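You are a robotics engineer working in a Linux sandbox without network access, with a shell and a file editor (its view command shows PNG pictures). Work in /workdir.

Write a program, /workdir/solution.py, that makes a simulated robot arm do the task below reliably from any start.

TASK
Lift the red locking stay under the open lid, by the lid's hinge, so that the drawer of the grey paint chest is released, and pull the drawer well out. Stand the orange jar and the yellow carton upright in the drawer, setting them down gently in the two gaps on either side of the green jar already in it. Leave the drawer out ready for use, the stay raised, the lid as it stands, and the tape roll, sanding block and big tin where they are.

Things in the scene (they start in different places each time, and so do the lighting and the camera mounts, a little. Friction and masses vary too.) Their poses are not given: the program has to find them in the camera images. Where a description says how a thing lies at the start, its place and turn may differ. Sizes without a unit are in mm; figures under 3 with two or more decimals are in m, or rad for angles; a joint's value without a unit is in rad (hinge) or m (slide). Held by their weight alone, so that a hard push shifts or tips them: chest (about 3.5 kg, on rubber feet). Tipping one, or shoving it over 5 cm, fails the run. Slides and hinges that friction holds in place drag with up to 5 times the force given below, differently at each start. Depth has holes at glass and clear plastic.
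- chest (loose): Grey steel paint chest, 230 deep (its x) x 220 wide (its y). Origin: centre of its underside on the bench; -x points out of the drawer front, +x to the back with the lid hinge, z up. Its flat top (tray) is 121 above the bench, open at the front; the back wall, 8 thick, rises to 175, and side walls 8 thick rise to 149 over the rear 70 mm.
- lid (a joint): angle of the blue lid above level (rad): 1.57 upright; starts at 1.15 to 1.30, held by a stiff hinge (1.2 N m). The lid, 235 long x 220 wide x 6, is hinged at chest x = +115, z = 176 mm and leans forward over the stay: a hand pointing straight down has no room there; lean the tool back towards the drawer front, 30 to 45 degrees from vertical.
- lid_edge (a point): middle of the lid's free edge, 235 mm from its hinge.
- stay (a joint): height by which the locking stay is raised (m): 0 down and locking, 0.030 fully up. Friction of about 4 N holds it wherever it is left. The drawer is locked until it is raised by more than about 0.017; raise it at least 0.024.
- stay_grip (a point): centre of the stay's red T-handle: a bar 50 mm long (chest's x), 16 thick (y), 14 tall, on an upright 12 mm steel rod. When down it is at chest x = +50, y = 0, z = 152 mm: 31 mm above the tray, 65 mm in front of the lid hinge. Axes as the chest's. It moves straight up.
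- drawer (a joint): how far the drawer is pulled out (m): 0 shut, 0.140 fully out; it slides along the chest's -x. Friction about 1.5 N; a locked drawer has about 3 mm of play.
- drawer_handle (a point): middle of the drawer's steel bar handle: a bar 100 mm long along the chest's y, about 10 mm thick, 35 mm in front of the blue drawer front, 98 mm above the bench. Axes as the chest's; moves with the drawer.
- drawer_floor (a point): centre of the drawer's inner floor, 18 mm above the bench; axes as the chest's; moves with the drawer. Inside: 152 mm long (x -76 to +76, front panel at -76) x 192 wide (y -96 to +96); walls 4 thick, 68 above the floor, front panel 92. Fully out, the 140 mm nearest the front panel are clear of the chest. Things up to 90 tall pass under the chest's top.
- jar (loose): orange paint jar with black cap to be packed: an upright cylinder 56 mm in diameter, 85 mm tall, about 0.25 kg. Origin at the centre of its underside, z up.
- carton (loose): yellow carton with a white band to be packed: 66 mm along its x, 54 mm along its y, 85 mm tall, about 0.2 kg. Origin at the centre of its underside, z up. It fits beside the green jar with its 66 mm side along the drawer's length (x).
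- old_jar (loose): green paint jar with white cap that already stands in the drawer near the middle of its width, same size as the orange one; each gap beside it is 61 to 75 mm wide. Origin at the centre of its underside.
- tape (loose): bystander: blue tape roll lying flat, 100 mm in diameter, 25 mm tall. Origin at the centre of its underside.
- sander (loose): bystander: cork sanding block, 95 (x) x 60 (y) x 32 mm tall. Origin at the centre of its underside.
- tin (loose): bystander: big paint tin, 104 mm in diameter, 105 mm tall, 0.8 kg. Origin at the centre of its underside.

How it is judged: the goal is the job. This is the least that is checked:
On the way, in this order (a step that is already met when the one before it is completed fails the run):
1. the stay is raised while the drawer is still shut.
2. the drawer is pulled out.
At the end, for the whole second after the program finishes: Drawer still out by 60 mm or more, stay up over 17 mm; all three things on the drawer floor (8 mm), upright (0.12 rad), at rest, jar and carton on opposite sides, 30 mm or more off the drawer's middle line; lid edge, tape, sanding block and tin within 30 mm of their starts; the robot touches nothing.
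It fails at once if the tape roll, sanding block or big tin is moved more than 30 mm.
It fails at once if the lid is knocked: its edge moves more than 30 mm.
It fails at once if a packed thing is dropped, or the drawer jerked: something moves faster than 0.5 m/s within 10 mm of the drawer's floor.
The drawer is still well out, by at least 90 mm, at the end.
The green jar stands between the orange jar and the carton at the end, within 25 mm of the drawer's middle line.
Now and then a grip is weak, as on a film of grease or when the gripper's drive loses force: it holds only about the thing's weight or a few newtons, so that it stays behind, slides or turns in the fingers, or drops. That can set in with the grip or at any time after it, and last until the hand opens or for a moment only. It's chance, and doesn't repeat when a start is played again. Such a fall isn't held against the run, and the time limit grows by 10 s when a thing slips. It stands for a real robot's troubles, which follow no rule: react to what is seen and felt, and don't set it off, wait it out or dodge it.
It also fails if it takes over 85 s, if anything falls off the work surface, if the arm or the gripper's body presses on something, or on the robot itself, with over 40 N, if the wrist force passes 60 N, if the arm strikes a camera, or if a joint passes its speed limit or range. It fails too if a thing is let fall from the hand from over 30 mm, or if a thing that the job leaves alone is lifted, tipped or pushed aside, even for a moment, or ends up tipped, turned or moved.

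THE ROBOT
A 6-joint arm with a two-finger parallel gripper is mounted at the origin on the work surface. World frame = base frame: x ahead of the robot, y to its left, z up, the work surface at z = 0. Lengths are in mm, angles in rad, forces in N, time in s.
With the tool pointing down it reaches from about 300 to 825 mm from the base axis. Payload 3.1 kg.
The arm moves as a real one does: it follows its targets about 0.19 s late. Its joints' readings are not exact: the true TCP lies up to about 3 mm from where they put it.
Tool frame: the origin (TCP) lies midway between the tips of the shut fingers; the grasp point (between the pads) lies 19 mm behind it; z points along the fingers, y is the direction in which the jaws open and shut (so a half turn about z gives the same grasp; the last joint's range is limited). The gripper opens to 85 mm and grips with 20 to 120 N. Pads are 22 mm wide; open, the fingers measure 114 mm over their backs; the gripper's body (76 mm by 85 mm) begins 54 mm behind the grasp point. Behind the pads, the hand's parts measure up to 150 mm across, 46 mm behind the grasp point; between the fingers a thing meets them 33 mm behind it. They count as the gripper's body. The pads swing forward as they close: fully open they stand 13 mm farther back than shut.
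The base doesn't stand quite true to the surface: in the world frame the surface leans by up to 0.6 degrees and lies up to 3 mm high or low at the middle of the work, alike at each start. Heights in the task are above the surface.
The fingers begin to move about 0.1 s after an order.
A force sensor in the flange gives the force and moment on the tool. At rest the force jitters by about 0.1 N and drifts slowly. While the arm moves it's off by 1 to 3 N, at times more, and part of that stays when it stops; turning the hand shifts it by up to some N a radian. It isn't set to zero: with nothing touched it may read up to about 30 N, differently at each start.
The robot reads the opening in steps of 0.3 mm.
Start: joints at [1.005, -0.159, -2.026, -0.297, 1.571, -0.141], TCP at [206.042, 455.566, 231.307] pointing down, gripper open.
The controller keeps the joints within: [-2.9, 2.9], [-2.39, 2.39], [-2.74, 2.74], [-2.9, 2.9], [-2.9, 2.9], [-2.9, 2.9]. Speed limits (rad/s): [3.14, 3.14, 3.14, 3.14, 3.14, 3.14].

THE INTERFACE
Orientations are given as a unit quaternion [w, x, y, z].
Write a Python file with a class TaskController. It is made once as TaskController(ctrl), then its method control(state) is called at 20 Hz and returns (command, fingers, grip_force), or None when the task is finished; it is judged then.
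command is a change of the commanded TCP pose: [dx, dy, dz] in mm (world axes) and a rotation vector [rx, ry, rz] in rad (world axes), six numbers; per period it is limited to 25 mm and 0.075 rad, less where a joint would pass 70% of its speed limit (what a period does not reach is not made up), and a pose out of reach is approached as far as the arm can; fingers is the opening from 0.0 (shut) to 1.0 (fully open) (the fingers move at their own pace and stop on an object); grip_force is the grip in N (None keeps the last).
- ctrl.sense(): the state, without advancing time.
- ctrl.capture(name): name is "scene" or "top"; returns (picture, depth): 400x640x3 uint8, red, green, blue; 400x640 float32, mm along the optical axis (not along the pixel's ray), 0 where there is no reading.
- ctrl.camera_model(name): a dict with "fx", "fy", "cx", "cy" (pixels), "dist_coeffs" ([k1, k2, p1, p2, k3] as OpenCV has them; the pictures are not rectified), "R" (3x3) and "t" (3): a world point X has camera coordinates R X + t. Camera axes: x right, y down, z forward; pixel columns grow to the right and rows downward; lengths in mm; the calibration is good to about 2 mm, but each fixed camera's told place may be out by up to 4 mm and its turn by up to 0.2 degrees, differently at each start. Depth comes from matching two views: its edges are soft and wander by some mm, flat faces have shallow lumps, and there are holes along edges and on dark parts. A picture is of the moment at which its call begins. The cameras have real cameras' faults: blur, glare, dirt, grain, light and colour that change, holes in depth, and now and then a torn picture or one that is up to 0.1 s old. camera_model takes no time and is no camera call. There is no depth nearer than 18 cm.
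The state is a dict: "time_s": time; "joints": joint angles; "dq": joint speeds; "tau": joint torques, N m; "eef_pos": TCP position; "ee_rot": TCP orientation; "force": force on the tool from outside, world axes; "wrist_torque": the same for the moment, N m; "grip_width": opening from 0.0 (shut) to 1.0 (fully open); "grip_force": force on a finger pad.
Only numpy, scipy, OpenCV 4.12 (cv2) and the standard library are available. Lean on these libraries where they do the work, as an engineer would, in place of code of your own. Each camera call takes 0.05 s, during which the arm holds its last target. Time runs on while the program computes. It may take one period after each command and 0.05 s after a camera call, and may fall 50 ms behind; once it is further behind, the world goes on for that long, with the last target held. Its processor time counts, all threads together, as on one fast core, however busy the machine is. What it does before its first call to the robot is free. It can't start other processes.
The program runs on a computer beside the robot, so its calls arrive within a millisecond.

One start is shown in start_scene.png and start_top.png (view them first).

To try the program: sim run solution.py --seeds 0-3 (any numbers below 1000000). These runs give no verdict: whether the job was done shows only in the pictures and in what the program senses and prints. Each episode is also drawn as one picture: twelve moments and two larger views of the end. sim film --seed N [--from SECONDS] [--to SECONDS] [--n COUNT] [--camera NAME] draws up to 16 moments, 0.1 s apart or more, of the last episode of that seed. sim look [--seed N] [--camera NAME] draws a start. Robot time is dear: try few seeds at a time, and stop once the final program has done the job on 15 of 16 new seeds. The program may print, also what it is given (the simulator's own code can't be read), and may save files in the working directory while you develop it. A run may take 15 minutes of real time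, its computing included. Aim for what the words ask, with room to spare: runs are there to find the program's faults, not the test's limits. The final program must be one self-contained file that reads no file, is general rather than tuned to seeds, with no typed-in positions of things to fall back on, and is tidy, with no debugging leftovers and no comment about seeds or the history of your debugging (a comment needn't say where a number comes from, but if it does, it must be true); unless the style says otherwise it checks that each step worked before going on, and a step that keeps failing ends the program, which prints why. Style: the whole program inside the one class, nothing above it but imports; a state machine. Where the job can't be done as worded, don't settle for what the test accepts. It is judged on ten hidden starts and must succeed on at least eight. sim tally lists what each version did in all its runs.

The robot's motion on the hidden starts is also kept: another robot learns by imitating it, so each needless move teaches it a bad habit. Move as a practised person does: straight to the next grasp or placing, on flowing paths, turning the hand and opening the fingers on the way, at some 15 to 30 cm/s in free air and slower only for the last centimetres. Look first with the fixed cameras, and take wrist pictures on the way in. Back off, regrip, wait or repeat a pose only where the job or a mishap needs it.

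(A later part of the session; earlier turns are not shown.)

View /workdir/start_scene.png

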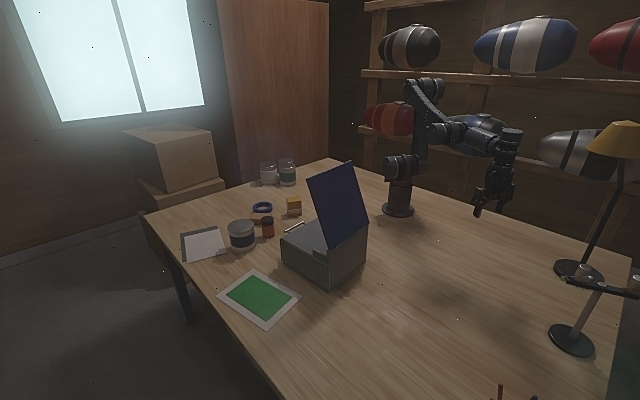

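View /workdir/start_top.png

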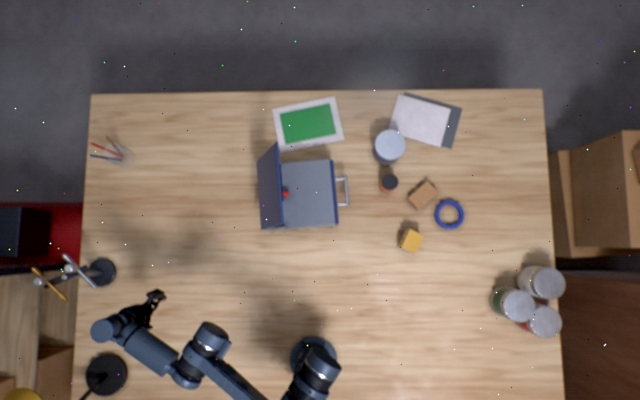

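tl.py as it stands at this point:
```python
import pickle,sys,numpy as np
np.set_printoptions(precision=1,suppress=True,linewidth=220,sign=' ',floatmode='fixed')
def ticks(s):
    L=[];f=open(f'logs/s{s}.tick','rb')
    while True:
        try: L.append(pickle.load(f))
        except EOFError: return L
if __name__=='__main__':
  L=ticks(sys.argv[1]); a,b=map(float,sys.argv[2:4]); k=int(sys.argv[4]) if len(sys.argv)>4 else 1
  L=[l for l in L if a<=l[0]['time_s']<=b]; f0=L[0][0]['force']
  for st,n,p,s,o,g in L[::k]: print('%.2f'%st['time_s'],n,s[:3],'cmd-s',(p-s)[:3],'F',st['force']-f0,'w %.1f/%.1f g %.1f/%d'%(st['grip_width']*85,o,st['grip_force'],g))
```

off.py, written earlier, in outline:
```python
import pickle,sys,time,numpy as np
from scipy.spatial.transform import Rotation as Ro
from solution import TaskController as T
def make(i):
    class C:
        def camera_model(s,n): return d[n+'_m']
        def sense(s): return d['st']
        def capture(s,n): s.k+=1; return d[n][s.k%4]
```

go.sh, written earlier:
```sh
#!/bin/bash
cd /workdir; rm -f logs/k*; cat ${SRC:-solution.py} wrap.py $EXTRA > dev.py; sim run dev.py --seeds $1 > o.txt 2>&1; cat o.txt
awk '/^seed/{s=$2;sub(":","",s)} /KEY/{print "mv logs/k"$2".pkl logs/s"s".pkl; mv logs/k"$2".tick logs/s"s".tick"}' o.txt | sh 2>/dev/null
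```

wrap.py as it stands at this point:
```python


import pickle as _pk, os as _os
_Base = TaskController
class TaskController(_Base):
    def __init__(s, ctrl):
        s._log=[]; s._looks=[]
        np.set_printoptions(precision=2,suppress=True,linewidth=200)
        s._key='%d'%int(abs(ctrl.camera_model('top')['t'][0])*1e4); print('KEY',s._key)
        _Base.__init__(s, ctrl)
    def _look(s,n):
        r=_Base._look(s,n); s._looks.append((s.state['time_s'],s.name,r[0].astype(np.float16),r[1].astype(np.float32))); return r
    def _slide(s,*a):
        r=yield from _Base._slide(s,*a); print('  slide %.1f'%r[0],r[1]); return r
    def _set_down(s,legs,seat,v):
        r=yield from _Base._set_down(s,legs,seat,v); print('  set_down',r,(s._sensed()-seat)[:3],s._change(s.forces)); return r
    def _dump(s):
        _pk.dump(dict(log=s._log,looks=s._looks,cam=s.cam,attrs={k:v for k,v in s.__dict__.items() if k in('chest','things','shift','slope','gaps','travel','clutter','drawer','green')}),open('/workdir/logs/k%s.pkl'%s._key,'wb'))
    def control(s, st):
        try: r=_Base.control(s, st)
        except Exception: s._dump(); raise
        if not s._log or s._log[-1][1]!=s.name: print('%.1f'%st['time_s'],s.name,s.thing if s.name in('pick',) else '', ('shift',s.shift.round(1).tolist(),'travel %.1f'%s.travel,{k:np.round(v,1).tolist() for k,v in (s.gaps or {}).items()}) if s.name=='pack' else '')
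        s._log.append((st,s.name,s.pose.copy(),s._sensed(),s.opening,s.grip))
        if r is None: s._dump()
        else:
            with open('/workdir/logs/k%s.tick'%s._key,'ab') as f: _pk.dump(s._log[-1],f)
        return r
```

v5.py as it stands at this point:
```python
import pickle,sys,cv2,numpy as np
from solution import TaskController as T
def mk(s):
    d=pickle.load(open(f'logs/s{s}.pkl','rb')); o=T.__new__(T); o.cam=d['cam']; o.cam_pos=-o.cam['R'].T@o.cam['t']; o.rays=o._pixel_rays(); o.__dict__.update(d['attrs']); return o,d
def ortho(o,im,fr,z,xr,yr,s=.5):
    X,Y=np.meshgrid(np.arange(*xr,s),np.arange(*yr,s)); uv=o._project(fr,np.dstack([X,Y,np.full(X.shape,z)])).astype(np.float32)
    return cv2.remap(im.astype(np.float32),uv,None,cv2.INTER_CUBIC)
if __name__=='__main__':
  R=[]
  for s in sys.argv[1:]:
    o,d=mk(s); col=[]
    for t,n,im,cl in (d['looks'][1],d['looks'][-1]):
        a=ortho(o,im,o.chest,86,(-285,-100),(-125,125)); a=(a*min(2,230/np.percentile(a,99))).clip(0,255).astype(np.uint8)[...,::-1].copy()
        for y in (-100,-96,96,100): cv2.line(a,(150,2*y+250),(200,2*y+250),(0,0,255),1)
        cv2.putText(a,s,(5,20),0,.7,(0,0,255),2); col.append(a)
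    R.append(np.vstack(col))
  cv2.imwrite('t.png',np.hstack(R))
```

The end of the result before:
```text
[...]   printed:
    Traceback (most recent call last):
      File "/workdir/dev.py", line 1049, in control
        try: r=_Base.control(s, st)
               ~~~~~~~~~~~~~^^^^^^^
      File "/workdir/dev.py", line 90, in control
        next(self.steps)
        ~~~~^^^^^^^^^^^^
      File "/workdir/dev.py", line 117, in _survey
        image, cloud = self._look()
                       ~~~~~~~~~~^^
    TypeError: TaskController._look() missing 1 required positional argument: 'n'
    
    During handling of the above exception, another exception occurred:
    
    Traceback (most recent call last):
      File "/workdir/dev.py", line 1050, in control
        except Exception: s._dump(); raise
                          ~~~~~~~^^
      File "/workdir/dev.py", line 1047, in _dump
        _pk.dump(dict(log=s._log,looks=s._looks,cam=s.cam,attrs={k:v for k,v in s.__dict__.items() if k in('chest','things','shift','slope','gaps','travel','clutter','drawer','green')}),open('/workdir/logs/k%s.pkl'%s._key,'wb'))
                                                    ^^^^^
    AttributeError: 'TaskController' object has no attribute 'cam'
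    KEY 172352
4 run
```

```bash
cd /workdir; sed -i 's/def _look(s,n):/def _look(s,n=4):/; s/cam=s.cam,/cam=s.camera,/' wrap.py; sed -i "s/o.cam=d\['cam'\]; o.cam_pos=-o.cam\['R'\].T@o.cam\['t'\]/o.camera=d['cam']; o.eye=-o.camera['R'].T@o.camera['t']/" v5.py; ./go.sh 0
```

```text
seed 0: ran (31.73 s, 0.18 s of it while the program computed)
  peaks (forces smoothed over 0.04 s; joint_speed as a share of its limit): {'wrist_N': 28.75, 'joint_speed': 0.3}
  printed:
    KEY 466839
    0.0 raise_stay  
      slide 30.4 True
    5.9 pick jar 
    9.5 set_aside  
      set_down down [ 1.86 -0.99  0.76] [-4.04  1.71 12.25]
    11.5 pull_drawer  
      slide 140.5 False
    16.3 pick carton 
    19.1 pack  ('shift', [0.6, -0.1], 'travel 140.5', {'carton': [-185.8, -59.8], 'jar': [-198.2, 62.0]})
      set_down down [ 1.01 -0.13  1.07] [-1.53  0.29  6.57]
    22.8 pick jar 
    25.4 pack  ('shift', [0.6, -0.1], 'travel 140.5', {'carton': [-185.8, -59.8], 'jar': [-198.2, 62.0]})
      set_down down [1.44 1.53 0.28] [-1.95  1.82 10.39]
    28.8 inspect  
    Done: the jar and the carton stand in the drawer.
    30.2 None  
seed 0 drawn, picture: /workdir/pics/film_35_0.png
1 run
```

```bash
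cd /workdir; ./go.sh 10,21,16; python3 v5.py 0 10 21 16; python3 tl.py 0 3.3 6.0; python3 tl.py 0 10.2 11.6;python3 tl.py 0 27.3 28.9
```

View /workdir/pics/film_35_0.png

```text
seed 10: ran (34.08 s, 0.17 s of it while the program computed)
  peaks (forces smoothed over 0.04 s; joint_speed as a share of its limit): {'wrist_N': 26.43, 'joint_speed': 0.43}
  printed:
    KEY 93738
    0.0 raise_stay  
      slide 30.5 True
    6.4 pick carton 
    10.8 set_aside  
      set_down down [ 1.93 -1.2   1.97] [-2.26  0.91 10.59]
    13.5 pull_drawer  
      slide 140.1 False
    18.5 pick jar 
    21.3 pack  ('shift', [1.2, -2.8], 'travel 139.3', {'carton': [-185.4, 59.7], 'jar': [-198.3, -63.4]})
      set_down down [ 1.16 -0.35  0.29] [-2.57  0.72  8.77]
    25.0 pick carton 
    27.6 pack  ('shift', [1.2, -2.8], 'travel 139.3', {'carton': [-185.4, 59.7], 'jar': [-198.3, -63.4]})
      set_down down [ 1.61  0.77 -0.71] [-1.19  1.89 10.08]
    31.1 inspect  
    Done: the jar and the carton stand in the drawer.
    32.6 None  
seed 21: ran (37.45 s, 0.25 s of it while the program computed)
  peaks (forces smoothed over 0.04 s; joint_speed as a share of its limit): {'wrist_N': 28.64, 'joint_speed': 0.42}
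  printed:
    KEY 655116
    0.0 raise_stay  
      slide 30.5 True
    6.0 pull_drawer  
      slide 140.5 False
    11.8 pick jar 
    14.5 pack  ('shift', [-3.0, -4.8], 'travel 140.5', {'carton': [-185.8, -59.1], 'jar': [-199.5, 63.2]})
      set_down down [0.96 2.33 0.75] [-2.    1.46  9.18]
    18.3 pick carton 
    21.4 set_aside  
      set_down down [ 1.38 -0.49 -0.47] [0.81 0.04 6.56]
    23.6 pick carton 
    26.6 pack  ('shift', [-3.0, -4.8], 'travel 140.5', {'carton': [-185.8, -59.1], 'jar': [-199.5, 63.2]})
      set_down lost [  96.23 -179.47   26.5 ] [ 0.36  0.19 -1.09]
    At 27.2 s the carton slipped from the hand; trying again.
    27.2 inspect  
    28.7 pick carton 
    31.1 pack  ('shift', [-3.0, -4.8], 'travel 140.5', {'carton': [-185.8, -59.1], 'jar': [-199.5, 63.2]})
      set_down down [ 1.92 -0.22  0.32] [-2.71  0.19 13.65]
    34.4 inspect  
    Done: the jar and the carton stand in the drawer.
    36.0 None  
seed 16: ran (26.63 s, 0.18 s of it while the program computed)
  peaks (forces smoothed over 0.04 s; joint_speed as a share of its limit): {'wrist_N': 24.89, 'joint_speed': 0.39}
  printed:
    KEY 172352
    0.0 raise_stay  
      slide 30.5 True
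    6.2 pull_drawer  
      slide 140.6 False
    11.3 pick jar 
    14.1 pack  ('shift', [2.3, 3.4], 'travel 139.4', {'carton': [-185.5, 59.2], 'jar': [-198.4, -63.5]})
      set_down down [1.03 0.07 1.9 ] [-2.1   0.43  7.46]
    17.7 pick carton 
    20.5 pack  ('shift', [2.3, 3.4], 'travel 139.4', {'carton': [-185.5, 59.2], 'jar': [-198.4, -63.5]})
      set_down down [1.65 2.07 1.25] [-1.96  0.68 10.53]
    23.7 inspect  
    Done: the jar and the carton stand in the drawer.
    25.1 None  
seed 10 drawn, picture: /workdir/pics/film_38_10.png
seed 16 drawn, picture: /workdir/pics/film_38_16.png
seed 21 drawn, picture: /workdir/pics/film_38_21.png
3 run
3.33 raise_stay [ 608.9  160.8  170.6] cmd-s [  4.6  20.8 -13.8] F [ 0.0  0.0  0.0] w 45.1/45.0 g 0.0/20
3.38 raise_stay [ 609.8  163.8  166.8] cmd-s [  4.0  19.2 -11.9] F [-0.2 -0.0  0.2] w 45.1/45.0 g 0.0/20
3.43 raise_stay [ 610.6  166.6  163.4] cmd-s [ 3.4 17.0 -9.4] F [-0.5  0.0  0.5] w 45.1/45.0 g 0.0/20
3.48 raise_stay [ 611.5  169.5  160.3] cmd-s [ 2.5 14.2 -6.3] F [-0.4  0.4  0.3] w 45.1/45.0 g 0.0/20
3.53 raise_stay [ 612.2  172.6  158.1] cmd-s [ 1.8 11.1 -4.0] F [ 0.1  0.5 -0.3] w 45.1/45.0 g 0.0/20
3.58 raise_stay [ 612.8  175.4  156.4] cmd-s [ 1.2  8.3 -2.4] F [-0.2  0.1  0.2] w 45.1/45.0 g 0.0/20
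3.63 raise_stay [ 613.2  177.5  155.3] cmd-s [ 0.8  6.2 -1.3] F [-0.4 -0.4 -0.6] w 45.1/45.0 g 0.0/20
3.68 raise_stay [ 613.5  179.2  154.8] cmd-s [ 0.5  4.5 -0.7] F [-0.2  0.1  0.2] w 45.1/45.0 g 0.0/20
3.73 raise_stay [ 613.7  180.5  154.4] cmd-s [ 0.3  3.2 -0.4] F [-0.1  0.1 -0.0] w 45.1/45.0 g 0.0/20
3.78 raise_stay [ 613.8  181.4  154.3] cmd-s [ 0.2  2.3 -0.2] F [-0.2 -0.4  0.3] w 45.1/31.5 g 0.0/20
3.83 raise_stay [ 613.9  182.1  154.1] cmd-s [ 0.2  1.6 -0.1] F [-0.2 -0.4  0.4] w 45.1/29.0 g 0.0/20
3.88 raise_stay [ 613.9  182.6  154.1] cmd-s [ 0.1  1.1 -0.1] F [-0.2 -0.4  0.3] w 45.1/26.5 g 0.0/20
3.93 raise_stay [ 613.9  183.0  154.1] cmd-s [ 0.1  0.7 -0.0] F [-0.5 -0.1  0.0] w 39.2/24.0 g 0.0/20
3.98 raise_stay [ 613.9  183.2  154.0] cmd-s [ 0.1  0.5  0.0] F [-0.4 -0.1  0.5] w 31.7/21.5 g 0.0/20
4.03 raise_stay [ 613.9  183.4  154.0] cmd-s [ 0.1  0.3  0.0] F [-0.6  0.1  0.5] w 26.7/19.0 g 0.0/20
4.08 raise_stay [ 613.9  183.5  154.0] cmd-s [ 0.1  0.2  0.0] F [-0.5 -0.1  0.4] w 24.0/16.5 g 0.0/20
4.13 raise_stay [ 613.9  183.6  154.0] cmd-s [ 0.1  0.1  0.0] F [-0.3 -0.3  0.6] w 21.7/14.0 g 0.0/20
4.18 raise_stay [ 613.9  183.7  154.0] cmd-s [ 0.1  0.0  0.0] F [-0.4 -0.0  0.3] w 19.0/11.5 g 0.0/20
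4.23 raise_stay [ 614.3  183.4  154.1] cmd-s [-0.3  0.3 -0.1] F [ 7.5  1.1 -3.1] w 16.6/0.0 g 3.4/20
4.28 raise_stay [ 614.5  183.3  154.1] cmd-s [-0.5  0.4 -0.1] F [ 9.7  0.3 -3.9] w 15.4/0.0 g 23.5/20
4.33 raise_stay [ 614.6  183.3  154.1] cmd-s [-0.4  0.3  1.0] F [ 9.0  0.5 -3.6] w 15.4/0.0 g 23.5/60
4.38 raise_stay [ 614.6  183.3  154.2] cmd-s [-0.2  0.3  3.0] F [ 7.1 -0.8 -2.5] w 14.8/0.0 g 63.0/60
4.43 raise_stay [ 614.6  183.3  154.2] cmd-s [-0.1  0.3  5.6] F [ 7.3 -0.8 -2.4] w 14.8/0.0 g 63.0/60
4.48 raise_stay [ 614.6  183.3  154.2] cmd-s [-0.0  0.3  8.3] F [ 5.4 -0.9 -2.9] w 14.8/0.0 g 63.0/60
4.53 raise_stay [ 614.7  183.3  154.2] cmd-s [-0.0  0.2 11.0] F [ 3.7 -1.4 -3.0] w 14.8/0.0 g 63.0/60
4.58 raise_stay [ 614.7  183.3  154.2] cmd-s [  0.2   0.2  13.7] F [ 6.5 -0.3 -4.5] w 14.8/0.0 g 62.7/60
4.63 raise_stay [ 614.4  183.2  154.3] cmd-s [  0.8   0.2  16.3] F [ 15.2   2.7 -13.2] w 14.8/0.0 g 61.3/60
4.68 raise_stay [ 614.0  183.2  154.9] cmd-s [  1.5   0.2  18.4] F [ 11.9   1.4 -13.4] w 14.8/0.0 g 61.5/60
4.73 raise_stay [ 613.9  183.2  156.6] cmd-s [  1.9   0.1  19.4] F [ 12.1   1.9 -13.3] w 14.8/0.0 g 61.4/60
4.78 raise_stay [ 613.9  183.2  158.9] cmd-s [  2.0   0.1  19.8] F [  9.9   1.3 -13.6] w 14.8/0.0 g 61.5/60
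4.83 raise_stay [ 614.0  183.2  161.1] cmd-s [  2.2   0.0  19.7] F [  9.3   1.2 -13.7] w 14.8/0.0 g 61.6/60
4.88 raise_stay [ 614.0  183.2  163.4] cmd-s [ 2.3 -0.0 18.7] F [  7.9   1.0 -13.4] w 14.8/0.0 g 61.6/60
4.93 raise_stay [ 614.1  183.2  165.6] cmd-s [ 2.4 -0.1 17.4] F [  6.7   1.6 -13.5] w 14.8/0.0 g 61.6/60
4.98 raise_stay [ 614.1  183.2  167.8] cmd-s [ 2.4 -0.1 16.2] F [  5.1   0.6 -13.3] w 14.8/0.0 g 61.7/60
5.03 raise_stay [ 614.2  183.3  169.5] cmd-s [ 2.5 -0.1 15.5] F [  4.1   0.4 -13.3] w 14.8/0.0 g 61.7/60
5.08 raise_stay [ 614.2  183.3  171.0] cmd-s [ 2.5 -0.2 14.9] F [  3.7   0.5 -13.7] w 14.8/0.0 g 61.7/60
5.13 raise_stay [ 614.2  183.3  173.0] cmd-s [ 2.4 -0.2 14.0] F [  0.6  -0.2 -13.8] w 14.8/0.0 g 61.8/60
5.18 raise_stay [ 614.3  183.3  175.1] cmd-s [ 2.4 -0.2 12.8] F [ -2.1  -1.0 -13.3] w 14.8/0.0 g 61.8/60
5.23 raise_stay [ 614.4  183.3  177.1] cmd-s [ 2.3 -0.2 11.8] F [ -3.9  -1.3 -13.1] w 14.8/0.0 g 61.9/60
5.28 raise_stay [ 614.4  183.4  179.0] cmd-s [ 2.1 -0.2 10.9] F [ -6.1  -2.1 -13.5] w 14.8/0.0 g 62.0/60
5.33 raise_stay [ 614.5  183.4  180.7] cmd-s [ 1.9 -0.2 10.1] F [ -8.0  -2.3 -13.5] w 14.8/0.0 g 62.1/60
5.38 raise_stay [ 614.5  183.4  182.0] cmd-s [ 1.8 -0.2  9.8] F [ -7.6  -1.9 -13.0] w 14.8/0.0 g 62.1/60
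5.43 raise_stay [ 614.4  183.4  183.1] cmd-s [ 1.7 -0.2  9.7] F [ -7.3  -2.3 -13.4] w 14.8/0.0 g 62.1/60
5.48 raise_stay [ 614.4  183.4  184.3] cmd-s [ 1.6 -0.1  9.5] F [ -6.9  -2.3 -13.3] w 14.8/0.0 g 62.1/60
5.53 raise_stay [ 614.2  183.3  184.4] cmd-s [ 0.0  0.0  0.0] F [  0.9  -0.4 -20.1] w 14.8/0.0 g 61.1/60
5.58 raise_stay [ 614.0  183.3  184.6] cmd-s [ 0.2  0.0 -0.1] F [  6.0   1.3 -26.0] w 14.8/0.0 g 60.2/60
5.63 raise_stay [ 613.9  183.3  184.5] cmd-s [ 0.3  0.0 -0.1] F [  3.7   1.2 -25.7] w 14.8/40.0 g 60.4/60
5.68 raise_stay [ 613.9  183.3  184.6] cmd-s [ 0.3  0.1 -0.1] F [  3.2   1.1 -26.9] w 14.8/40.0 g 60.2/60
5.73 raise_stay [ 614.0  183.3  184.6] cmd-s [ 0.2  0.0 -0.2] F [ -0.2  -0.4 -29.5] w 14.8/40.0 g 60.0/60
5.78 raise_stay [ 616.9  184.9  192.2] cmd-s [-2.7 -1.6 -7.8] F [-2.0 -0.1 -0.7] w 20.8/40.0 g 2.4/60
5.83 raise_stay [ 618.6  185.8  197.5] cmd-s [ -4.4  -2.5 -13.1] F [ 1.0  0.3  4.5] w 28.2/40.0 g 0.0/60
5.88 raise_stay [ 617.4  186.2  194.4] cmd-s [ -3.2  -2.8 -10.0] F [ 0.1 -0.2 -3.1] w 35.6/40.0 g 0.0/60
5.93 pick [ 618.0  186.2  196.5] cmd-s [ -3.9  -3.5 -11.2] F [ 0.7 -0.0  2.4] w 39.7/40.0 g 0.0/60
5.98 pick [ 617.5  186.1  195.3] cmd-s [-3.8 -4.9 -8.1] F [ 0.2  0.4  0.8] w 40.0/40.0 g 0.0/60
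10.23 set_aside [ 579.2 -204.7   99.6] cmd-s [-13.8 -43.2   1.7] F [ 0.0  0.0  0.0] w 54.6/0.0 g 43.3/40
10.28 set_aside [ 575.7 -215.3  100.0] cmd-s [-11.9 -37.5  -1.0] F [ 0.6 -0.8 -0.5] w 54.6/0.0 g 43.3/40
10.33 set_aside [ 572.2 -225.6  100.5] cmd-s [ -9.5 -30.5  -5.1] F [ 1.0 -0.6 -1.0] w 54.6/0.0 g 43.3/40
10.38 set_aside [ 568.8 -235.9  101.3] cmd-s [ -6.8 -22.2 -11.4] F [ 0.6 -0.5 -0.8] w 54.6/0.0 g 43.3/40
10.43 set_aside [ 565.4 -246.0  102.1] cmd-s [ -3.6 -12.6 -18.0] F [ 0.7 -1.4  0.4] w 54.6/0.0 g 43.3/40
10.48 set_aside [ 563.2 -252.7  101.1] cmd-s [ -1.3  -6.0 -21.2] F [ 1.2 -0.7  1.1] w 54.6/0.0 g 43.3/40
10.53 set_aside [ 562.4 -255.5   97.9] cmd-s [ -0.6  -3.1 -20.3] F [ 0.5 -0.4  0.1] w 54.6/0.0 g 43.3/40
10.58 set_aside [ 562.2 -258.2   94.1] cmd-s [ -0.4  -0.5 -17.7] F [ 0.4 -1.0  0.1] w 54.6/0.0 g 43.3/40
10.63 set_aside [ 562.6 -259.7   90.3] cmd-s [ -0.8   1.0 -14.9] F [ 1.0 -1.9 -0.1] w 54.6/0.0 g 43.3/40
10.68 set_aside [ 563.2 -260.1   87.0] cmd-s [ -1.4   1.5 -12.4] F [ 1.2 -0.6 -0.0] w 54.6/0.0 g 43.3/40
10.73 set_aside [ 563.5 -260.4   84.3] cmd-s [ -1.7   1.7 -10.6] F [ 0.7 -1.1  0.0] w 54.6/0.0 g 43.3/40
10.78 set_aside [ 563.3 -260.2   81.6] cmd-s [-1.5  1.5 -8.8] F [ 0.2 -1.0  0.0] w 54.6/0.0 g 43.3/40
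10.83 set_aside [ 563.0 -259.7   79.2] cmd-s [-1.2  1.1 -7.3] F [ 0.5 -0.7 -0.2] w 54.6/0.0 g 43.3/40
10.88 set_aside [ 562.8 -259.6   77.3] cmd-s [-0.9  0.9 -6.3] F [ 0.5 -0.6  0.2] w 54.6/0.0 g 43.3/40
10.93 set_aside [ 562.6 -259.3   75.9] cmd-s [-0.8  0.7 -5.7] F [ 0.8 -0.8 -0.6] w 54.6/0.0 g 43.3/40
10.98 set_aside [ 562.5 -259.2   74.6] cmd-s [-0.6  0.5 -5.3] F [ 1.0 -0.7 -0.4] w 54.6/0.0 g 43.3/40
11.03 set_aside [ 562.3 -259.1   73.4] cmd-s [-0.5  0.4 -5.0] F [ 0.7 -0.9 -0.3] w 54.6/0.0 g 43.3/40
11.08 set_aside [ 562.7 -259.2   73.0] cmd-s [-0.8  0.6 -5.5] F [ 0.6 -1.6  1.5] w 54.6/0.0 g 43.3/40
11.13 set_aside [ 563.1 -259.4   72.9] cmd-s [ 0.0  0.0  0.0] F [-2.8  0.2  9.2] w 54.6/0.0 g 44.1/40
11.18 set_aside [ 563.6 -259.6   72.9] cmd-s [-0.5  0.2  0.0] F [-3.7  0.8 12.3] w 54.9/0.0 g 44.4/40
11.23 set_aside [ 563.7 -259.7   72.9] cmd-s [-0.6  0.2  0.0] F [-3.5  0.7 12.3] w 54.9/78.0 g 44.5/40
11.28 set_aside [ 563.7 -259.7   72.9] cmd-s [-0.6  0.2  0.0] F [-3.7  0.4 12.5] w 54.9/78.0 g 44.5/40
11.33 set_aside [ 563.7 -259.7   72.9] cmd-s [-0.6  0.2  0.0] F [-3.8  0.3 12.5] w 54.9/78.0 g 44.5/40
11.38 set_aside [ 562.7 -259.0   71.1] cmd-s [ 0.4 -0.4  1.8] F [-0.1 -0.4  1.2] w 60.5/78.0 g 0.0/40
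11.43 set_aside [ 562.5 -258.9   71.0] cmd-s [ 0.6 -0.5  1.9] F [ 0.9 -0.6  1.7] w 67.6/78.0 g 0.0/40
11.48 set_aside [ 562.5 -258.9   71.2] cmd-s [ 0.6 -0.6  1.8] F [ 1.3 -0.9  2.6] w 74.4/78.0 g 0.0/40
11.53 pull_drawer [ 561.7 -258.4   69.9] cmd-s [ 1.4 -1.0  4.1] F [ 0.5 -0.5  1.4] w 78.0/78.0 g 0.0/20
11.58 pull_drawer [ 561.8 -258.5   70.4] cmd-s [ 1.3 -0.9  6.1] F [ 1.2 -0.6  2.6] w 78.0/78.0 g 0.0/20
27.33 pack [502.0 -39.5 177.4] cmd-s [ -0.5  -2.1 -25.3] F [ 0.0  0.0  0.0] w 54.6/0.0 g 45.4/40
27.38 pack [502.0 -39.2 172.3] cmd-s [ -0.4  -2.3 -25.1] F [ 0.0 -0.4  0.3] w 54.6/0.0 g 45.4/40
27.43 pack [501.9 -39.0 167.2] cmd-s [ -0.4  -2.5 -25.0] F [-0.1 -0.6  1.1] w 54.6/0.0 g 45.4/40
27.48 pack [501.9 -38.9 162.1] cmd-s [ -0.4  -2.6 -25.0] F [-0.3 -0.3  1.0] w 54.6/0.0 g 45.4/40
27.53 pack [501.9 -38.9 157.2] cmd-s [ -0.4  -2.7 -24.9] F [ 0.1 -0.4  1.0] w 54.6/0.0 g 45.4/40
27.58 pack [501.9 -38.8 152.2] cmd-s [ -0.4  -2.7 -24.9] F [-0.1 -0.1  0.7] w 54.6/0.0 g 45.4/40
27.63 pack [502.0 -38.8 147.2] cmd-s [ -0.4  -2.7 -24.9] F [-0.5 -0.2  0.7] w 54.6/0.0 g 45.4/40
27.68 pack [502.0 -38.8 142.2] cmd-s [ -0.4  -2.7 -24.9] F [-0.4 -0.7 -0.2] w 54.6/0.0 g 45.4/40
27.73 pack [502.0 -38.8 137.3] cmd-s [ -0.5  -2.7 -24.9] F [-0.2 -0.7  0.3] w 54.6/0.0 g 45.4/40
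27.78 pack [502.1 -38.8 132.3] cmd-s [ -0.5  -2.7 -24.9] F [-0.5 -0.1  1.1] w 54.6/0.0 g 45.4/40
27.83 pack [502.1 -38.8 127.4] cmd-s [ -0.5  -2.7 -24.9] F [-0.4  0.2  0.4] w 54.6/0.0 g 45.4/40
27.88 pack [502.1 -38.8 122.4] cmd-s [ -0.6  -2.7 -24.5] F [-0.3 -0.3  0.4] w 54.6/0.0 g 45.4/40
27.93 pack [502.2 -38.8 117.5] cmd-s [ -0.6  -2.7 -22.5] F [-0.8 -1.1  0.4] w 54.6/0.0 g 45.4/40
27.98 pack [502.2 -38.8 112.5] cmd-s [ -0.6  -2.7 -18.9] F [-0.2 -0.8  0.4] w 54.6/0.0 g 45.4/40
28.03 pack [502.1 -38.8 107.7] cmd-s [ -0.5  -2.7 -15.1] F [ 0.1 -0.3  0.9] w 54.6/0.0 g 45.4/40
28.08 pack [502.0 -38.8 103.6] cmd-s [ -0.4  -2.7 -11.8] F [ 0.4 -0.6  0.3] w 54.6/0.0 g 45.4/40
28.13 pack [501.9 -39.0 100.3] cmd-s [-0.4 -2.5 -9.4] F [-0.2  0.0  0.3] w 54.6/0.0 g 45.4/40
28.18 pack [501.9 -39.2  97.7] cmd-s [-0.4 -2.4 -7.7] F [-0.2 -0.6 -0.2] w 54.6/0.0 g 45.4/40
28.23 pack [501.9 -39.2  95.7] cmd-s [-0.4 -2.3 -6.6] F [-0.3 -0.6 -0.0] w 54.6/0.0 g 45.4/40
28.28 pack [502.0 -39.3  94.1] cmd-s [-0.4 -2.2 -5.9] F [-0.4 -0.5  0.6] w 54.6/0.0 g 45.4/40
28.33 pack [501.9 -39.4  92.7] cmd-s [-0.4 -2.2 -5.4] F [ 0.1 -0.3  0.8] w 54.6/0.0 g 45.4/40
28.38 pack [501.9 -39.4  91.5] cmd-s [-0.4 -2.1 -5.0] F [ 0.4 -0.6  0.7] w 54.6/0.0 g 45.4/40
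28.43 pack [501.9 -39.5  90.3] cmd-s [-0.3 -2.1 -4.8] F [-0.2 -0.6  0.6] w 54.6/0.0 g 45.4/40
28.48 pack [502.3 -39.7  89.8] cmd-s [ 0.0  0.0  0.0] F [-0.8  0.2  4.7] w 54.6/0.0 g 45.7/40
28.53 pack [502.8 -39.9  89.5] cmd-s [-0.5  0.2  0.3] F [-2.3  1.4 10.2] w 54.6/0.0 g 46.3/40
28.58 pack [503.0 -40.0  89.5] cmd-s [-0.7  0.4  0.3] F [-2.2  1.2 10.7] w 54.6/64.0 g 46.4/40
28.63 pack [503.0 -40.0  89.5] cmd-s [-0.7  0.4  0.3] F [-2.0  0.9 10.8] w 54.6/64.0 g 46.4/40
28.68 pack [503.0 -40.0  89.5] cmd-s [-0.7  0.4  0.3] F [-2.0  0.8 10.6] w 54.6/64.0 g 46.4/40
28.73 pack [502.4 -40.1  88.6] cmd-s [-0.1  0.5  1.2] F [-0.4 -0.3  1.5] w 60.5/64.0 g 0.0/40
28.78 inspect [502.5 -40.4  89.0] cmd-s [-0.3  0.7  1.9] F [ 0.3 -0.5  3.9] w 63.8/64.0 g 0.0/20
28.83 inspect [501.9 -40.2  88.3] cmd-s [ 0.4  0.5  5.0] F [-0.3 -0.4  2.1] w 64.1/64.0 g 0.0/20
28.88 inspect [501.5 -40.1  87.9] cmd-s [ 0.8  0.5  9.6] F [-0.3 -0.7  2.8] w 64.1/64.0 g 0.0/20
```

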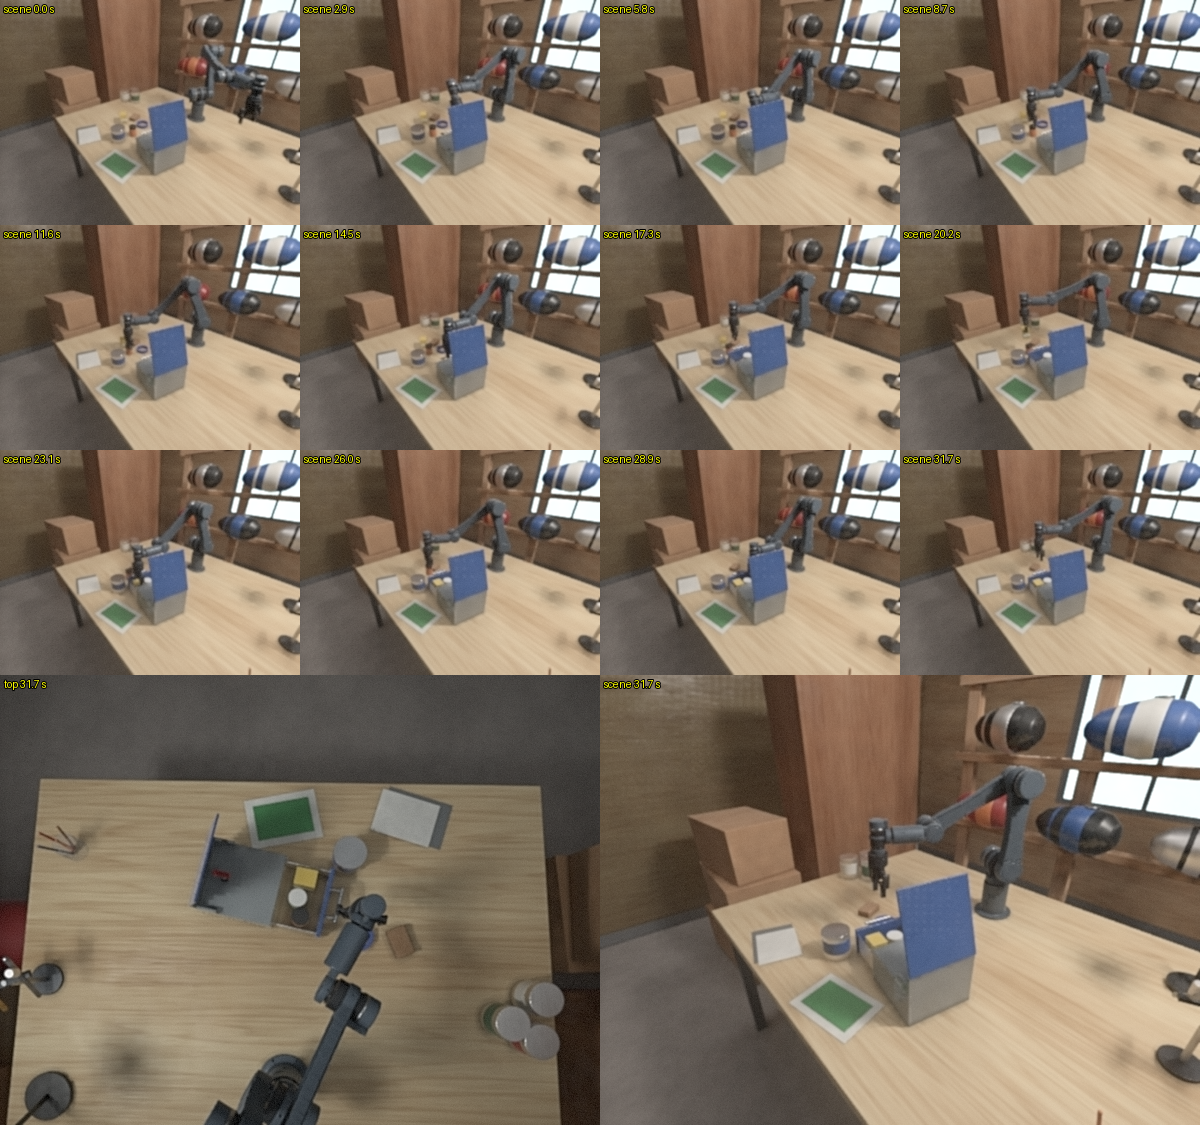

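```bash
cd /workdir; cat > ev.py <<'E'
# measures the outcome of logged runs from the first and last pictures and from the force log
from v5 import *
from tl import ticks
from off import ik
np.set_printoptions(precision=1,suppress=True,linewidth=220,floatmode='fixed')
def report(s):
    o,d=mk(s); im0,cl0=[x.astype(np.float32) for x in d['looks'][0][2:]]; im,cl=[x.astype(np.float32) for x in d['looks'][-1][2:]]
    out=f'{s}: '
    tr=o.travel; c1=o.chest; c0=o._fit(im0,c1,lambda _:o._chest_edges(0),4,.02)[0]; c2=o._fit(im,c1,lambda _:o._chest_edges(tr),4,.02)[0]
    out+=f'chest moved {(c2-c0)*[1,1,57]} '
    if o.gaps:
        j=o._to_frame(c2,o._fit(im,[*o._from_frame(c2,o.gaps['jar']),0],lambda e:o._cap_edges(e,27.5,103),8,0)[0][:2])
        cm=lambda e:[((a[0],a[1],103),(b[0],b[1],103)) for a,b in o._carton_edges(e) if a[2]==85]
        cf=o._fit(im,[*o._from_frame(c2,o.gaps['carton']),c2[2]],cm,8,.1)[0]; c=o._to_frame(c2,cf[:2])
        G=[]
        for k in ([l for l in d['looks'] if l[1]=='pick'][0],d['looks'][-1]):
            x,y=np.moveaxis(o._to_frame(c2,o._plane_points(103)),-1,0); I=k[2].astype(np.float32)
            pk=o._peak(o._ring_mean(I[...,2],7)*((abs(y)<9)&(abs(x+tr+42)<24)))
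            G.append(o._to_frame(c2,o._fit(I,[*o._plane_points(103)[pk],0],lambda e:o._cap_edges(e,28,103,8),9,0)[0][:2]))
        g=G[1]
        out+=f'err jar {j-o.gaps["jar"]} carton {c-o.gaps["carton"]} {np.degrees(cf[2]-c2[2]):.1f}deg green {g} moved {G[1]-G[0]} gaps jar {96-28-abs(j[1]):.1f}/{np.hypot(*(j-g))-56:.1f} carton {96-27-abs(c[1]):.1f}/{abs(c[1]-g[1])-55:.1f} '
    x,y=np.moveaxis(o._to_frame(c2,cl[...,:2]),-1,0); h=cl[...,2][(abs(x-45)<25)&(abs(y)<12)&(abs(cl[...,2]-170)<35)]
    out+=f'stay {np.percentile(h,75) if len(h) else 0:.0f}({len(h)}) '
    L=ticks(s); Q=np.array([l[0]['joints'] for l in L]); F=np.array([l[0]['force'] for l in L]); out+=f'q3 {Q[:,2].min():.2f} q6 {abs(Q[:,5]).max():.2f} F '
    i=0
    while i<len(L):
        k=i
        while k<len(L) and L[k][1]==L[i][1]: k+=1
        if k-i>2: out+=f'{L[i][1][:4]} {np.linalg.norm(F[i:k]-np.median(F[i:k],0),axis=1).max():.0f} '
        i=k
    print(out)
if __name__=='__main__':
    for s in sys.argv[1:]: report(s)
E
python3 ev.py 0 10 21 16; python3 tl.py 16 9.3 11.4; python3 tl.py 21 26.3 27.6
```

View /workdir/pics/film_38_21.png

```text
0: chest moved [-1.6  0.0  0.2] err jar [ 2.5 -7.2] carton [-1.2 -1.9] 1.1deg green [-176.9    4.6] moved [-0.6  0.1] gaps jar 13.2/-2.3 carton 7.3/11.3 stay 176(93) q3 -2.32 q6 1.45 F rais 27 pick 7 set_ 13 pull 22 pick 11 pack 7 pick 2 pack 10 insp 2 
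10: chest moved [-5.6  0.8  0.5] err jar [-2.1 -1.5] carton [ 0.9 -1.5] 0.3deg green [-184.3   -4.6] moved [-0.5  0.2] gaps jar 3.1/6.4 carton 10.8/7.8 stay 179(68) q3 -2.38 q6 1.68 F rais 27 pick 19 set_ 11 pull 13 pick 3 pack 9 pick 3 pack 10 insp 2 
21: chest moved [-1.6  0.0 -0.5] err jar [ 1.6  0.3] carton [ 0.3 -1.6] -2.3deg green [-181.7    4.8] moved [-1.0 -1.5] gaps jar 4.5/4.8 carton 8.3/10.6 stay 176(92) q3 -2.59 q6 1.42 F rais 32 pull 31 pick 2 pack 9 pick 4 set_ 8 pick 5 pack 2 insp 8 pick 3 pack 14 insp 2 
16: chest moved [-3.2  0.8  0.0] err jar [-1.3 -4.9] carton [ 0.9 -3.1] -3.8deg green [-182.1   -6.2] moved [ 0.0 -0.5] gaps jar -0.4/8.6 carton 12.9/7.2 stay 176(79) q3 -2.39 q6 1.64 F rais 26 pull 18 pick 4 pack 7 pick 3 pack 11 insp 2 
9.33 pull_drawer [522.6  -7.5 107.5] cmd-s [-0.1  0.2 -0.4] F [ 0.0  0.0  0.0] w 26.1/18.5 g 0.0/20
9.38 pull_drawer [522.6  -7.4 107.4] cmd-s [-0.1  0.1 -0.3] F [ 0.1  0.3 -0.1] w 23.7/16.0 g 0.0/20
9.43 pull_drawer [522.6  -7.5 107.3] cmd-s [-0.1  0.2 -0.2] F [ 0.1  0.1 -0.1] w 21.1/13.5 g 0.0/20
9.48 pull_drawer [522.7  -6.1 107.2] cmd-s [-0.3 -1.2 -0.2] F [ 0.4 -0.6 -0.3] w 18.7/11.0 g 0.0/20
9.53 pull_drawer [522.8  -5.2 107.2] cmd-s [-0.3 -2.1 -0.2] F [ 0.2 -0.2 -0.2] w 16.0/8.5 g 0.4/20
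9.58 pull_drawer [522.7  -3.9 107.3] cmd-s [-0.3 -3.4 -0.2] F [ 0.1 -0.4 -0.1] w 13.6/6.0 g 0.0/20
9.63 pull_drawer [522.6  -2.6 107.2] cmd-s [-0.2 -4.7 -0.2] F [ 0.7  0.4 -0.7] w 11.0/0.0 g 0.7/20
9.68 pull_drawer [522.6  -2.7 107.3] cmd-s [-0.2 -4.6 -0.2] F [ 0.3  0.1 -0.3] w 9.8/0.0 g 21.4/20
9.73 pull_drawer [522.7  -2.8 107.2] cmd-s [-0.3 -5.6 -0.2] F [-1.4  2.2  0.7] w 9.8/0.0 g 21.4/20
9.78 pull_drawer [522.7  -2.9 107.2] cmd-s [-0.4 -7.9 -0.2] F [-1.2  4.3  1.0] w 9.8/0.0 g 21.5/20
9.83 pull_drawer [522.6  -3.5 107.2] cmd-s [ -0.7 -11.5  -0.2] F [-1.9  3.7  1.3] w 9.8/0.0 g 21.5/20
9.88 pull_drawer [522.6  -4.6 107.2] cmd-s [ -1.1 -16.5  -0.1] F [-2.5  3.7  2.5] w 9.8/0.0 g 21.6/20
9.93 pull_drawer [522.5  -6.3 107.2] cmd-s [ -1.5 -22.1  -0.0] F [-2.3  4.5  4.0] w 9.8/0.0 g 21.9/20
9.98 pull_drawer [522.4  -9.2 107.1] cmd-s [ -2.0 -26.7   0.1] F [-4.2  5.4  5.1] w 9.8/0.0 g 22.0/20
10.03 pull_drawer [522.2 -13.1 107.1] cmd-s [ -2.4 -30.1   0.4] F [-6.3  5.7  7.5] w 9.8/0.0 g 22.3/20
10.08 pull_drawer [521.9 -18.2 107.0] cmd-s [ -2.9 -32.4   0.7] F [-8.1  5.6  9.8] w 9.8/0.0 g 22.5/20
10.13 pull_drawer [521.6 -24.2 107.0] cmd-s [ -3.3 -33.8   1.0] F [-9.4  6.1 11.7] w 9.8/0.0 g 22.7/20
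10.18 pull_drawer [521.2 -30.8 107.0] cmd-s [ -3.7 -34.6   1.4] F [-10.3   5.4  12.9] w 9.8/0.0 g 22.8/20
10.23 pull_drawer [520.8 -37.8 107.0] cmd-s [ -4.0 -35.1   1.7] F [-10.0   4.9  12.2] w 9.8/0.0 g 22.8/20
10.28 pull_drawer [520.3 -45.0 107.0] cmd-s [ -4.1 -35.3   1.9] F [-6.6  4.9 11.5] w 9.8/0.0 g 22.6/20
10.33 pull_drawer [519.7 -52.2 107.1] cmd-s [ -4.1 -35.5   2.1] F [-2.5  5.0  9.8] w 9.8/0.0 g 22.4/20
10.38 pull_drawer [519.1 -59.5 107.2] cmd-s [ -4.0 -35.7   2.1] F [ 3.1  4.3  5.8] w 9.8/0.0 g 22.1/20
10.43 pull_drawer [518.4 -66.7 107.4] cmd-s [ -3.6 -35.9   2.0] F [ 10.4   4.5   1.9] w 9.8/0.0 g 21.8/20
10.48 pull_drawer [517.5 -73.9 107.4] cmd-s [ -2.9 -36.2   2.0] F [ 12.3   4.0   1.9] w 9.8/0.0 g 21.7/20
10.53 pull_drawer [516.6 -81.1 107.5] cmd-s [ -2.2 -36.4   1.9] F [12.0  3.7 -0.8] w 9.8/0.0 g 21.4/20
10.58 pull_drawer [515.7 -88.4 107.6] cmd-s [ -1.5 -36.6   1.8] F [ 9.7  3.9 -2.5] w 9.8/0.0 g 21.2/20
10.63 pull_drawer [515.1 -95.6 107.7] cmd-s [ -1.2 -36.6   1.7] F [10.3  3.7 -3.4] w 9.8/0.0 g 21.1/20
10.68 pull_drawer [ 514.6 -103.0  107.7] cmd-s [ -0.9 -35.2   1.7] F [ 9.9  3.9 -3.2] w 9.8/0.0 g 21.2/20
10.73 pull_drawer [ 514.2 -110.4  107.7] cmd-s [ -0.6 -32.0   1.7] F [ 7.3  4.1 -2.2] w 9.8/0.0 g 21.3/20
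10.78 pull_drawer [ 513.8 -117.7  107.6] cmd-s [ -0.3 -27.1   1.7] F [ 4.8  4.4 -0.1] w 9.8/0.0 g 21.4/20
10.83 pull_drawer [ 513.4 -124.5  107.6] cmd-s [  0.0 -21.5   1.7] F [ 3.0  3.3  1.4] w 9.8/0.0 g 21.6/20
10.88 pull_drawer [ 513.1 -130.4  107.6] cmd-s [  0.3 -16.6   1.8] F [ 2.0  3.0  2.6] w 9.8/0.0 g 21.6/20
10.93 pull_drawer [ 512.8 -135.2  107.6] cmd-s [  0.5 -12.8   1.8] F [ 1.5  3.8  2.0] w 9.8/0.0 g 21.6/20
10.98 pull_drawer [ 512.5 -139.0  107.7] cmd-s [  0.7 -10.0   1.7] F [ 0.9  3.2  1.4] w 9.8/0.0 g 21.5/20
11.03 pull_drawer [ 512.4 -141.7  107.7] cmd-s [ 0.0  0.0  0.0] F [ 0.6  3.4  0.3] w 9.8/0.0 g 21.5/20
11.08 pull_drawer [ 512.4 -143.0  107.6] cmd-s [ 0.0  1.3  0.1] F [-1.1 10.1  2.3] w 9.8/0.0 g 21.8/20
11.13 pull_drawer [ 512.4 -143.0  107.5] cmd-s [-0.0  1.3  0.2] F [-1.6 10.8  2.9] w 9.8/24.0 g 21.8/20
11.18 pull_drawer [ 512.4 -143.0  107.5] cmd-s [-0.0  1.3  0.1] F [-1.7 10.4  2.6] w 9.8/24.0 g 21.7/20
11.23 pull_drawer [ 512.4 -143.0  107.5] cmd-s [-0.0  1.3  0.2] F [-1.6 10.4  2.8] w 9.8/24.0 g 21.8/20
11.28 pull_drawer [ 511.9 -145.0  107.6] cmd-s [ 0.5  3.3  0.1] F [ 0.6 -0.2 -0.5] w 15.7/24.0 g 0.0/20
11.33 pick [ 511.2 -147.3  107.5] cmd-s [ 1.2  5.6  1.3] F [ 0.8  0.8 -1.2] w 22.8/24.0 g 0.0/20
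11.38 pick [ 510.6 -149.2  107.6] cmd-s [ 1.8  7.5  3.6] F [-0.4  0.8 -0.9] w 24.0/24.0 g 1.2/20
26.33 pick [ 613.1 -141.9   73.4] cmd-s [-0.4  0.2 -1.8] F [ 0.0  0.0  0.0] w 85.1/0.0 g 0.0/40
26.38 pick [ 613.1 -141.9   72.9] cmd-s [-0.4  0.1 -1.3] F [ 0.2  0.3  0.2] w 85.1/0.0 g 0.0/40
26.43 pick [ 613.0 -141.9   72.6] cmd-s [-0.3  0.1 -1.0] F [ 0.4 -0.0  0.3] w 79.5/0.0 g 0.0/40
26.48 pick [ 613.0 -141.9   72.3] cmd-s [-0.3  0.1 -0.7] F [ 0.1 -0.1  0.2] w 73.0/0.0 g 0.0/40
26.53 pick [ 613.0 -141.7   72.1] cmd-s [-0.3 -0.1 -0.6] F [-2.9 -2.0  3.4] w 65.8/0.0 g 2.2/40
26.58 pick [ 613.5 -141.7   72.8] cmd-s [-0.8 -0.1 -1.2] F [ 1.6  0.4  0.5] w 65.0/0.0 g 48.8/40
26.63 pack [ 613.3 -141.7   72.5] cmd-s [-0.6 -0.1  0.2] F [ 0.4  0.5 -1.6] w 65.0/0.0 g 48.8/40
26.68 pack [ 613.3 -141.7   72.5] cmd-s [-0.6 -0.1  2.6] F [ 0.2  0.6  1.3] w 65.0/0.0 g 49.1/40
26.73 pack [ 613.3 -141.7   72.5] cmd-s [-0.6 -0.1  7.0] F [ 0.6  0.4  0.3] w 65.0/0.0 g 49.0/40
26.78 pack [ 613.3 -141.7   72.5] cmd-s [-0.6 -0.1 13.1] F [ 0.8  0.5  0.3] w 65.0/0.0 g 49.1/40
26.83 pack [ 613.1 -141.8   72.4] cmd-s [-0.5  0.0 21.0] F [ 1.8  0.3  0.8] w 65.5/0.0 g 19.3/40
26.88 pack [ 611.7 -141.5   72.2] cmd-s [ 1.0 -0.2 30.8] F [ 1.1  0.4 -1.1] w 65.5/0.0 g 16.0/40
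26.93 pack [ 609.9 -141.0   73.3] cmd-s [ 2.7 -0.6 41.1] F [ 0.1  0.2 -2.7] w 65.5/0.0 g 15.3/40
26.98 pack [ 608.8 -140.6   77.5] cmd-s [ 3.3 -0.2 49.9] F [-0.4  0.8 -2.3] w 65.5/0.0 g 13.3/40
27.03 pack [ 608.5 -140.5   84.1] cmd-s [  2.7   1.5  57.1] F [-0.3  0.2 -2.4] w 65.5/0.0 g 10.5/40
27.08 pack [ 608.6 -140.4   92.9] cmd-s [  0.8   4.6  61.8] F [ 0.4  0.2 -0.8] w 65.5/0.0 g 7.0/40
27.13 pack [ 608.7 -140.3  103.5] cmd-s [-1.9  9.2 64.1] F [-0.0 -0.5 -0.5] w 61.7/0.0 g 0.0/40
27.18 inspect [ 608.7 -139.5  115.5] cmd-s [-1.9  8.4 53.2] F [ 0.9  0.6 -0.6] w 54.6/0.0 g 0.0/20
27.23 inspect [ 608.2 -137.8  128.1] cmd-s [-1.3  6.7 42.8] F [ 1.1  0.6 -0.4] w 46.9/0.0 g 0.0/20
27.28 inspect [ 607.7 -135.6  140.6] cmd-s [-0.9  4.5 34.4] F [ 0.6  0.7  0.3] w 39.2/0.0 g 0.0/20
27.33 inspect [ 607.4 -133.4  150.3] cmd-s [-0.6  2.3 30.4] F [ 0.6 -0.6  0.7] w 31.4/0.0 g 0.0/20
27.38 inspect [ 606.7 -131.3  156.6] cmd-s [  0.2   0.2  31.4] F [ 0.1 -0.4  0.3] w 23.4/0.0 g 0.0/20
27.43 inspect [ 605.8 -129.5  161.3] cmd-s [ 1.0 -1.6 35.3] F [ 0.1 -0.3 -0.5] w 15.4/0.0 g 0.0/20
27.48 inspect [ 605.3 -128.2  166.2] cmd-s [ 1.5 -2.9 37.7] F [ 0.5  0.8 -1.1] w 7.4/0.0 g 0.0/20
27.53 inspect [ 605.1 -127.4  172.0] cmd-s [ 1.7 -3.7 37.6] F [ 0.1  0.6 -1.1] w 0.6/0.0 g 0.0/20
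27.58 inspect [ 605.1 -127.2  178.7] cmd-s [ 1.3 -4.6 34.7] F [-0.4  0.2 -0.7] w 0.0/0.0 g 0.0/20
```

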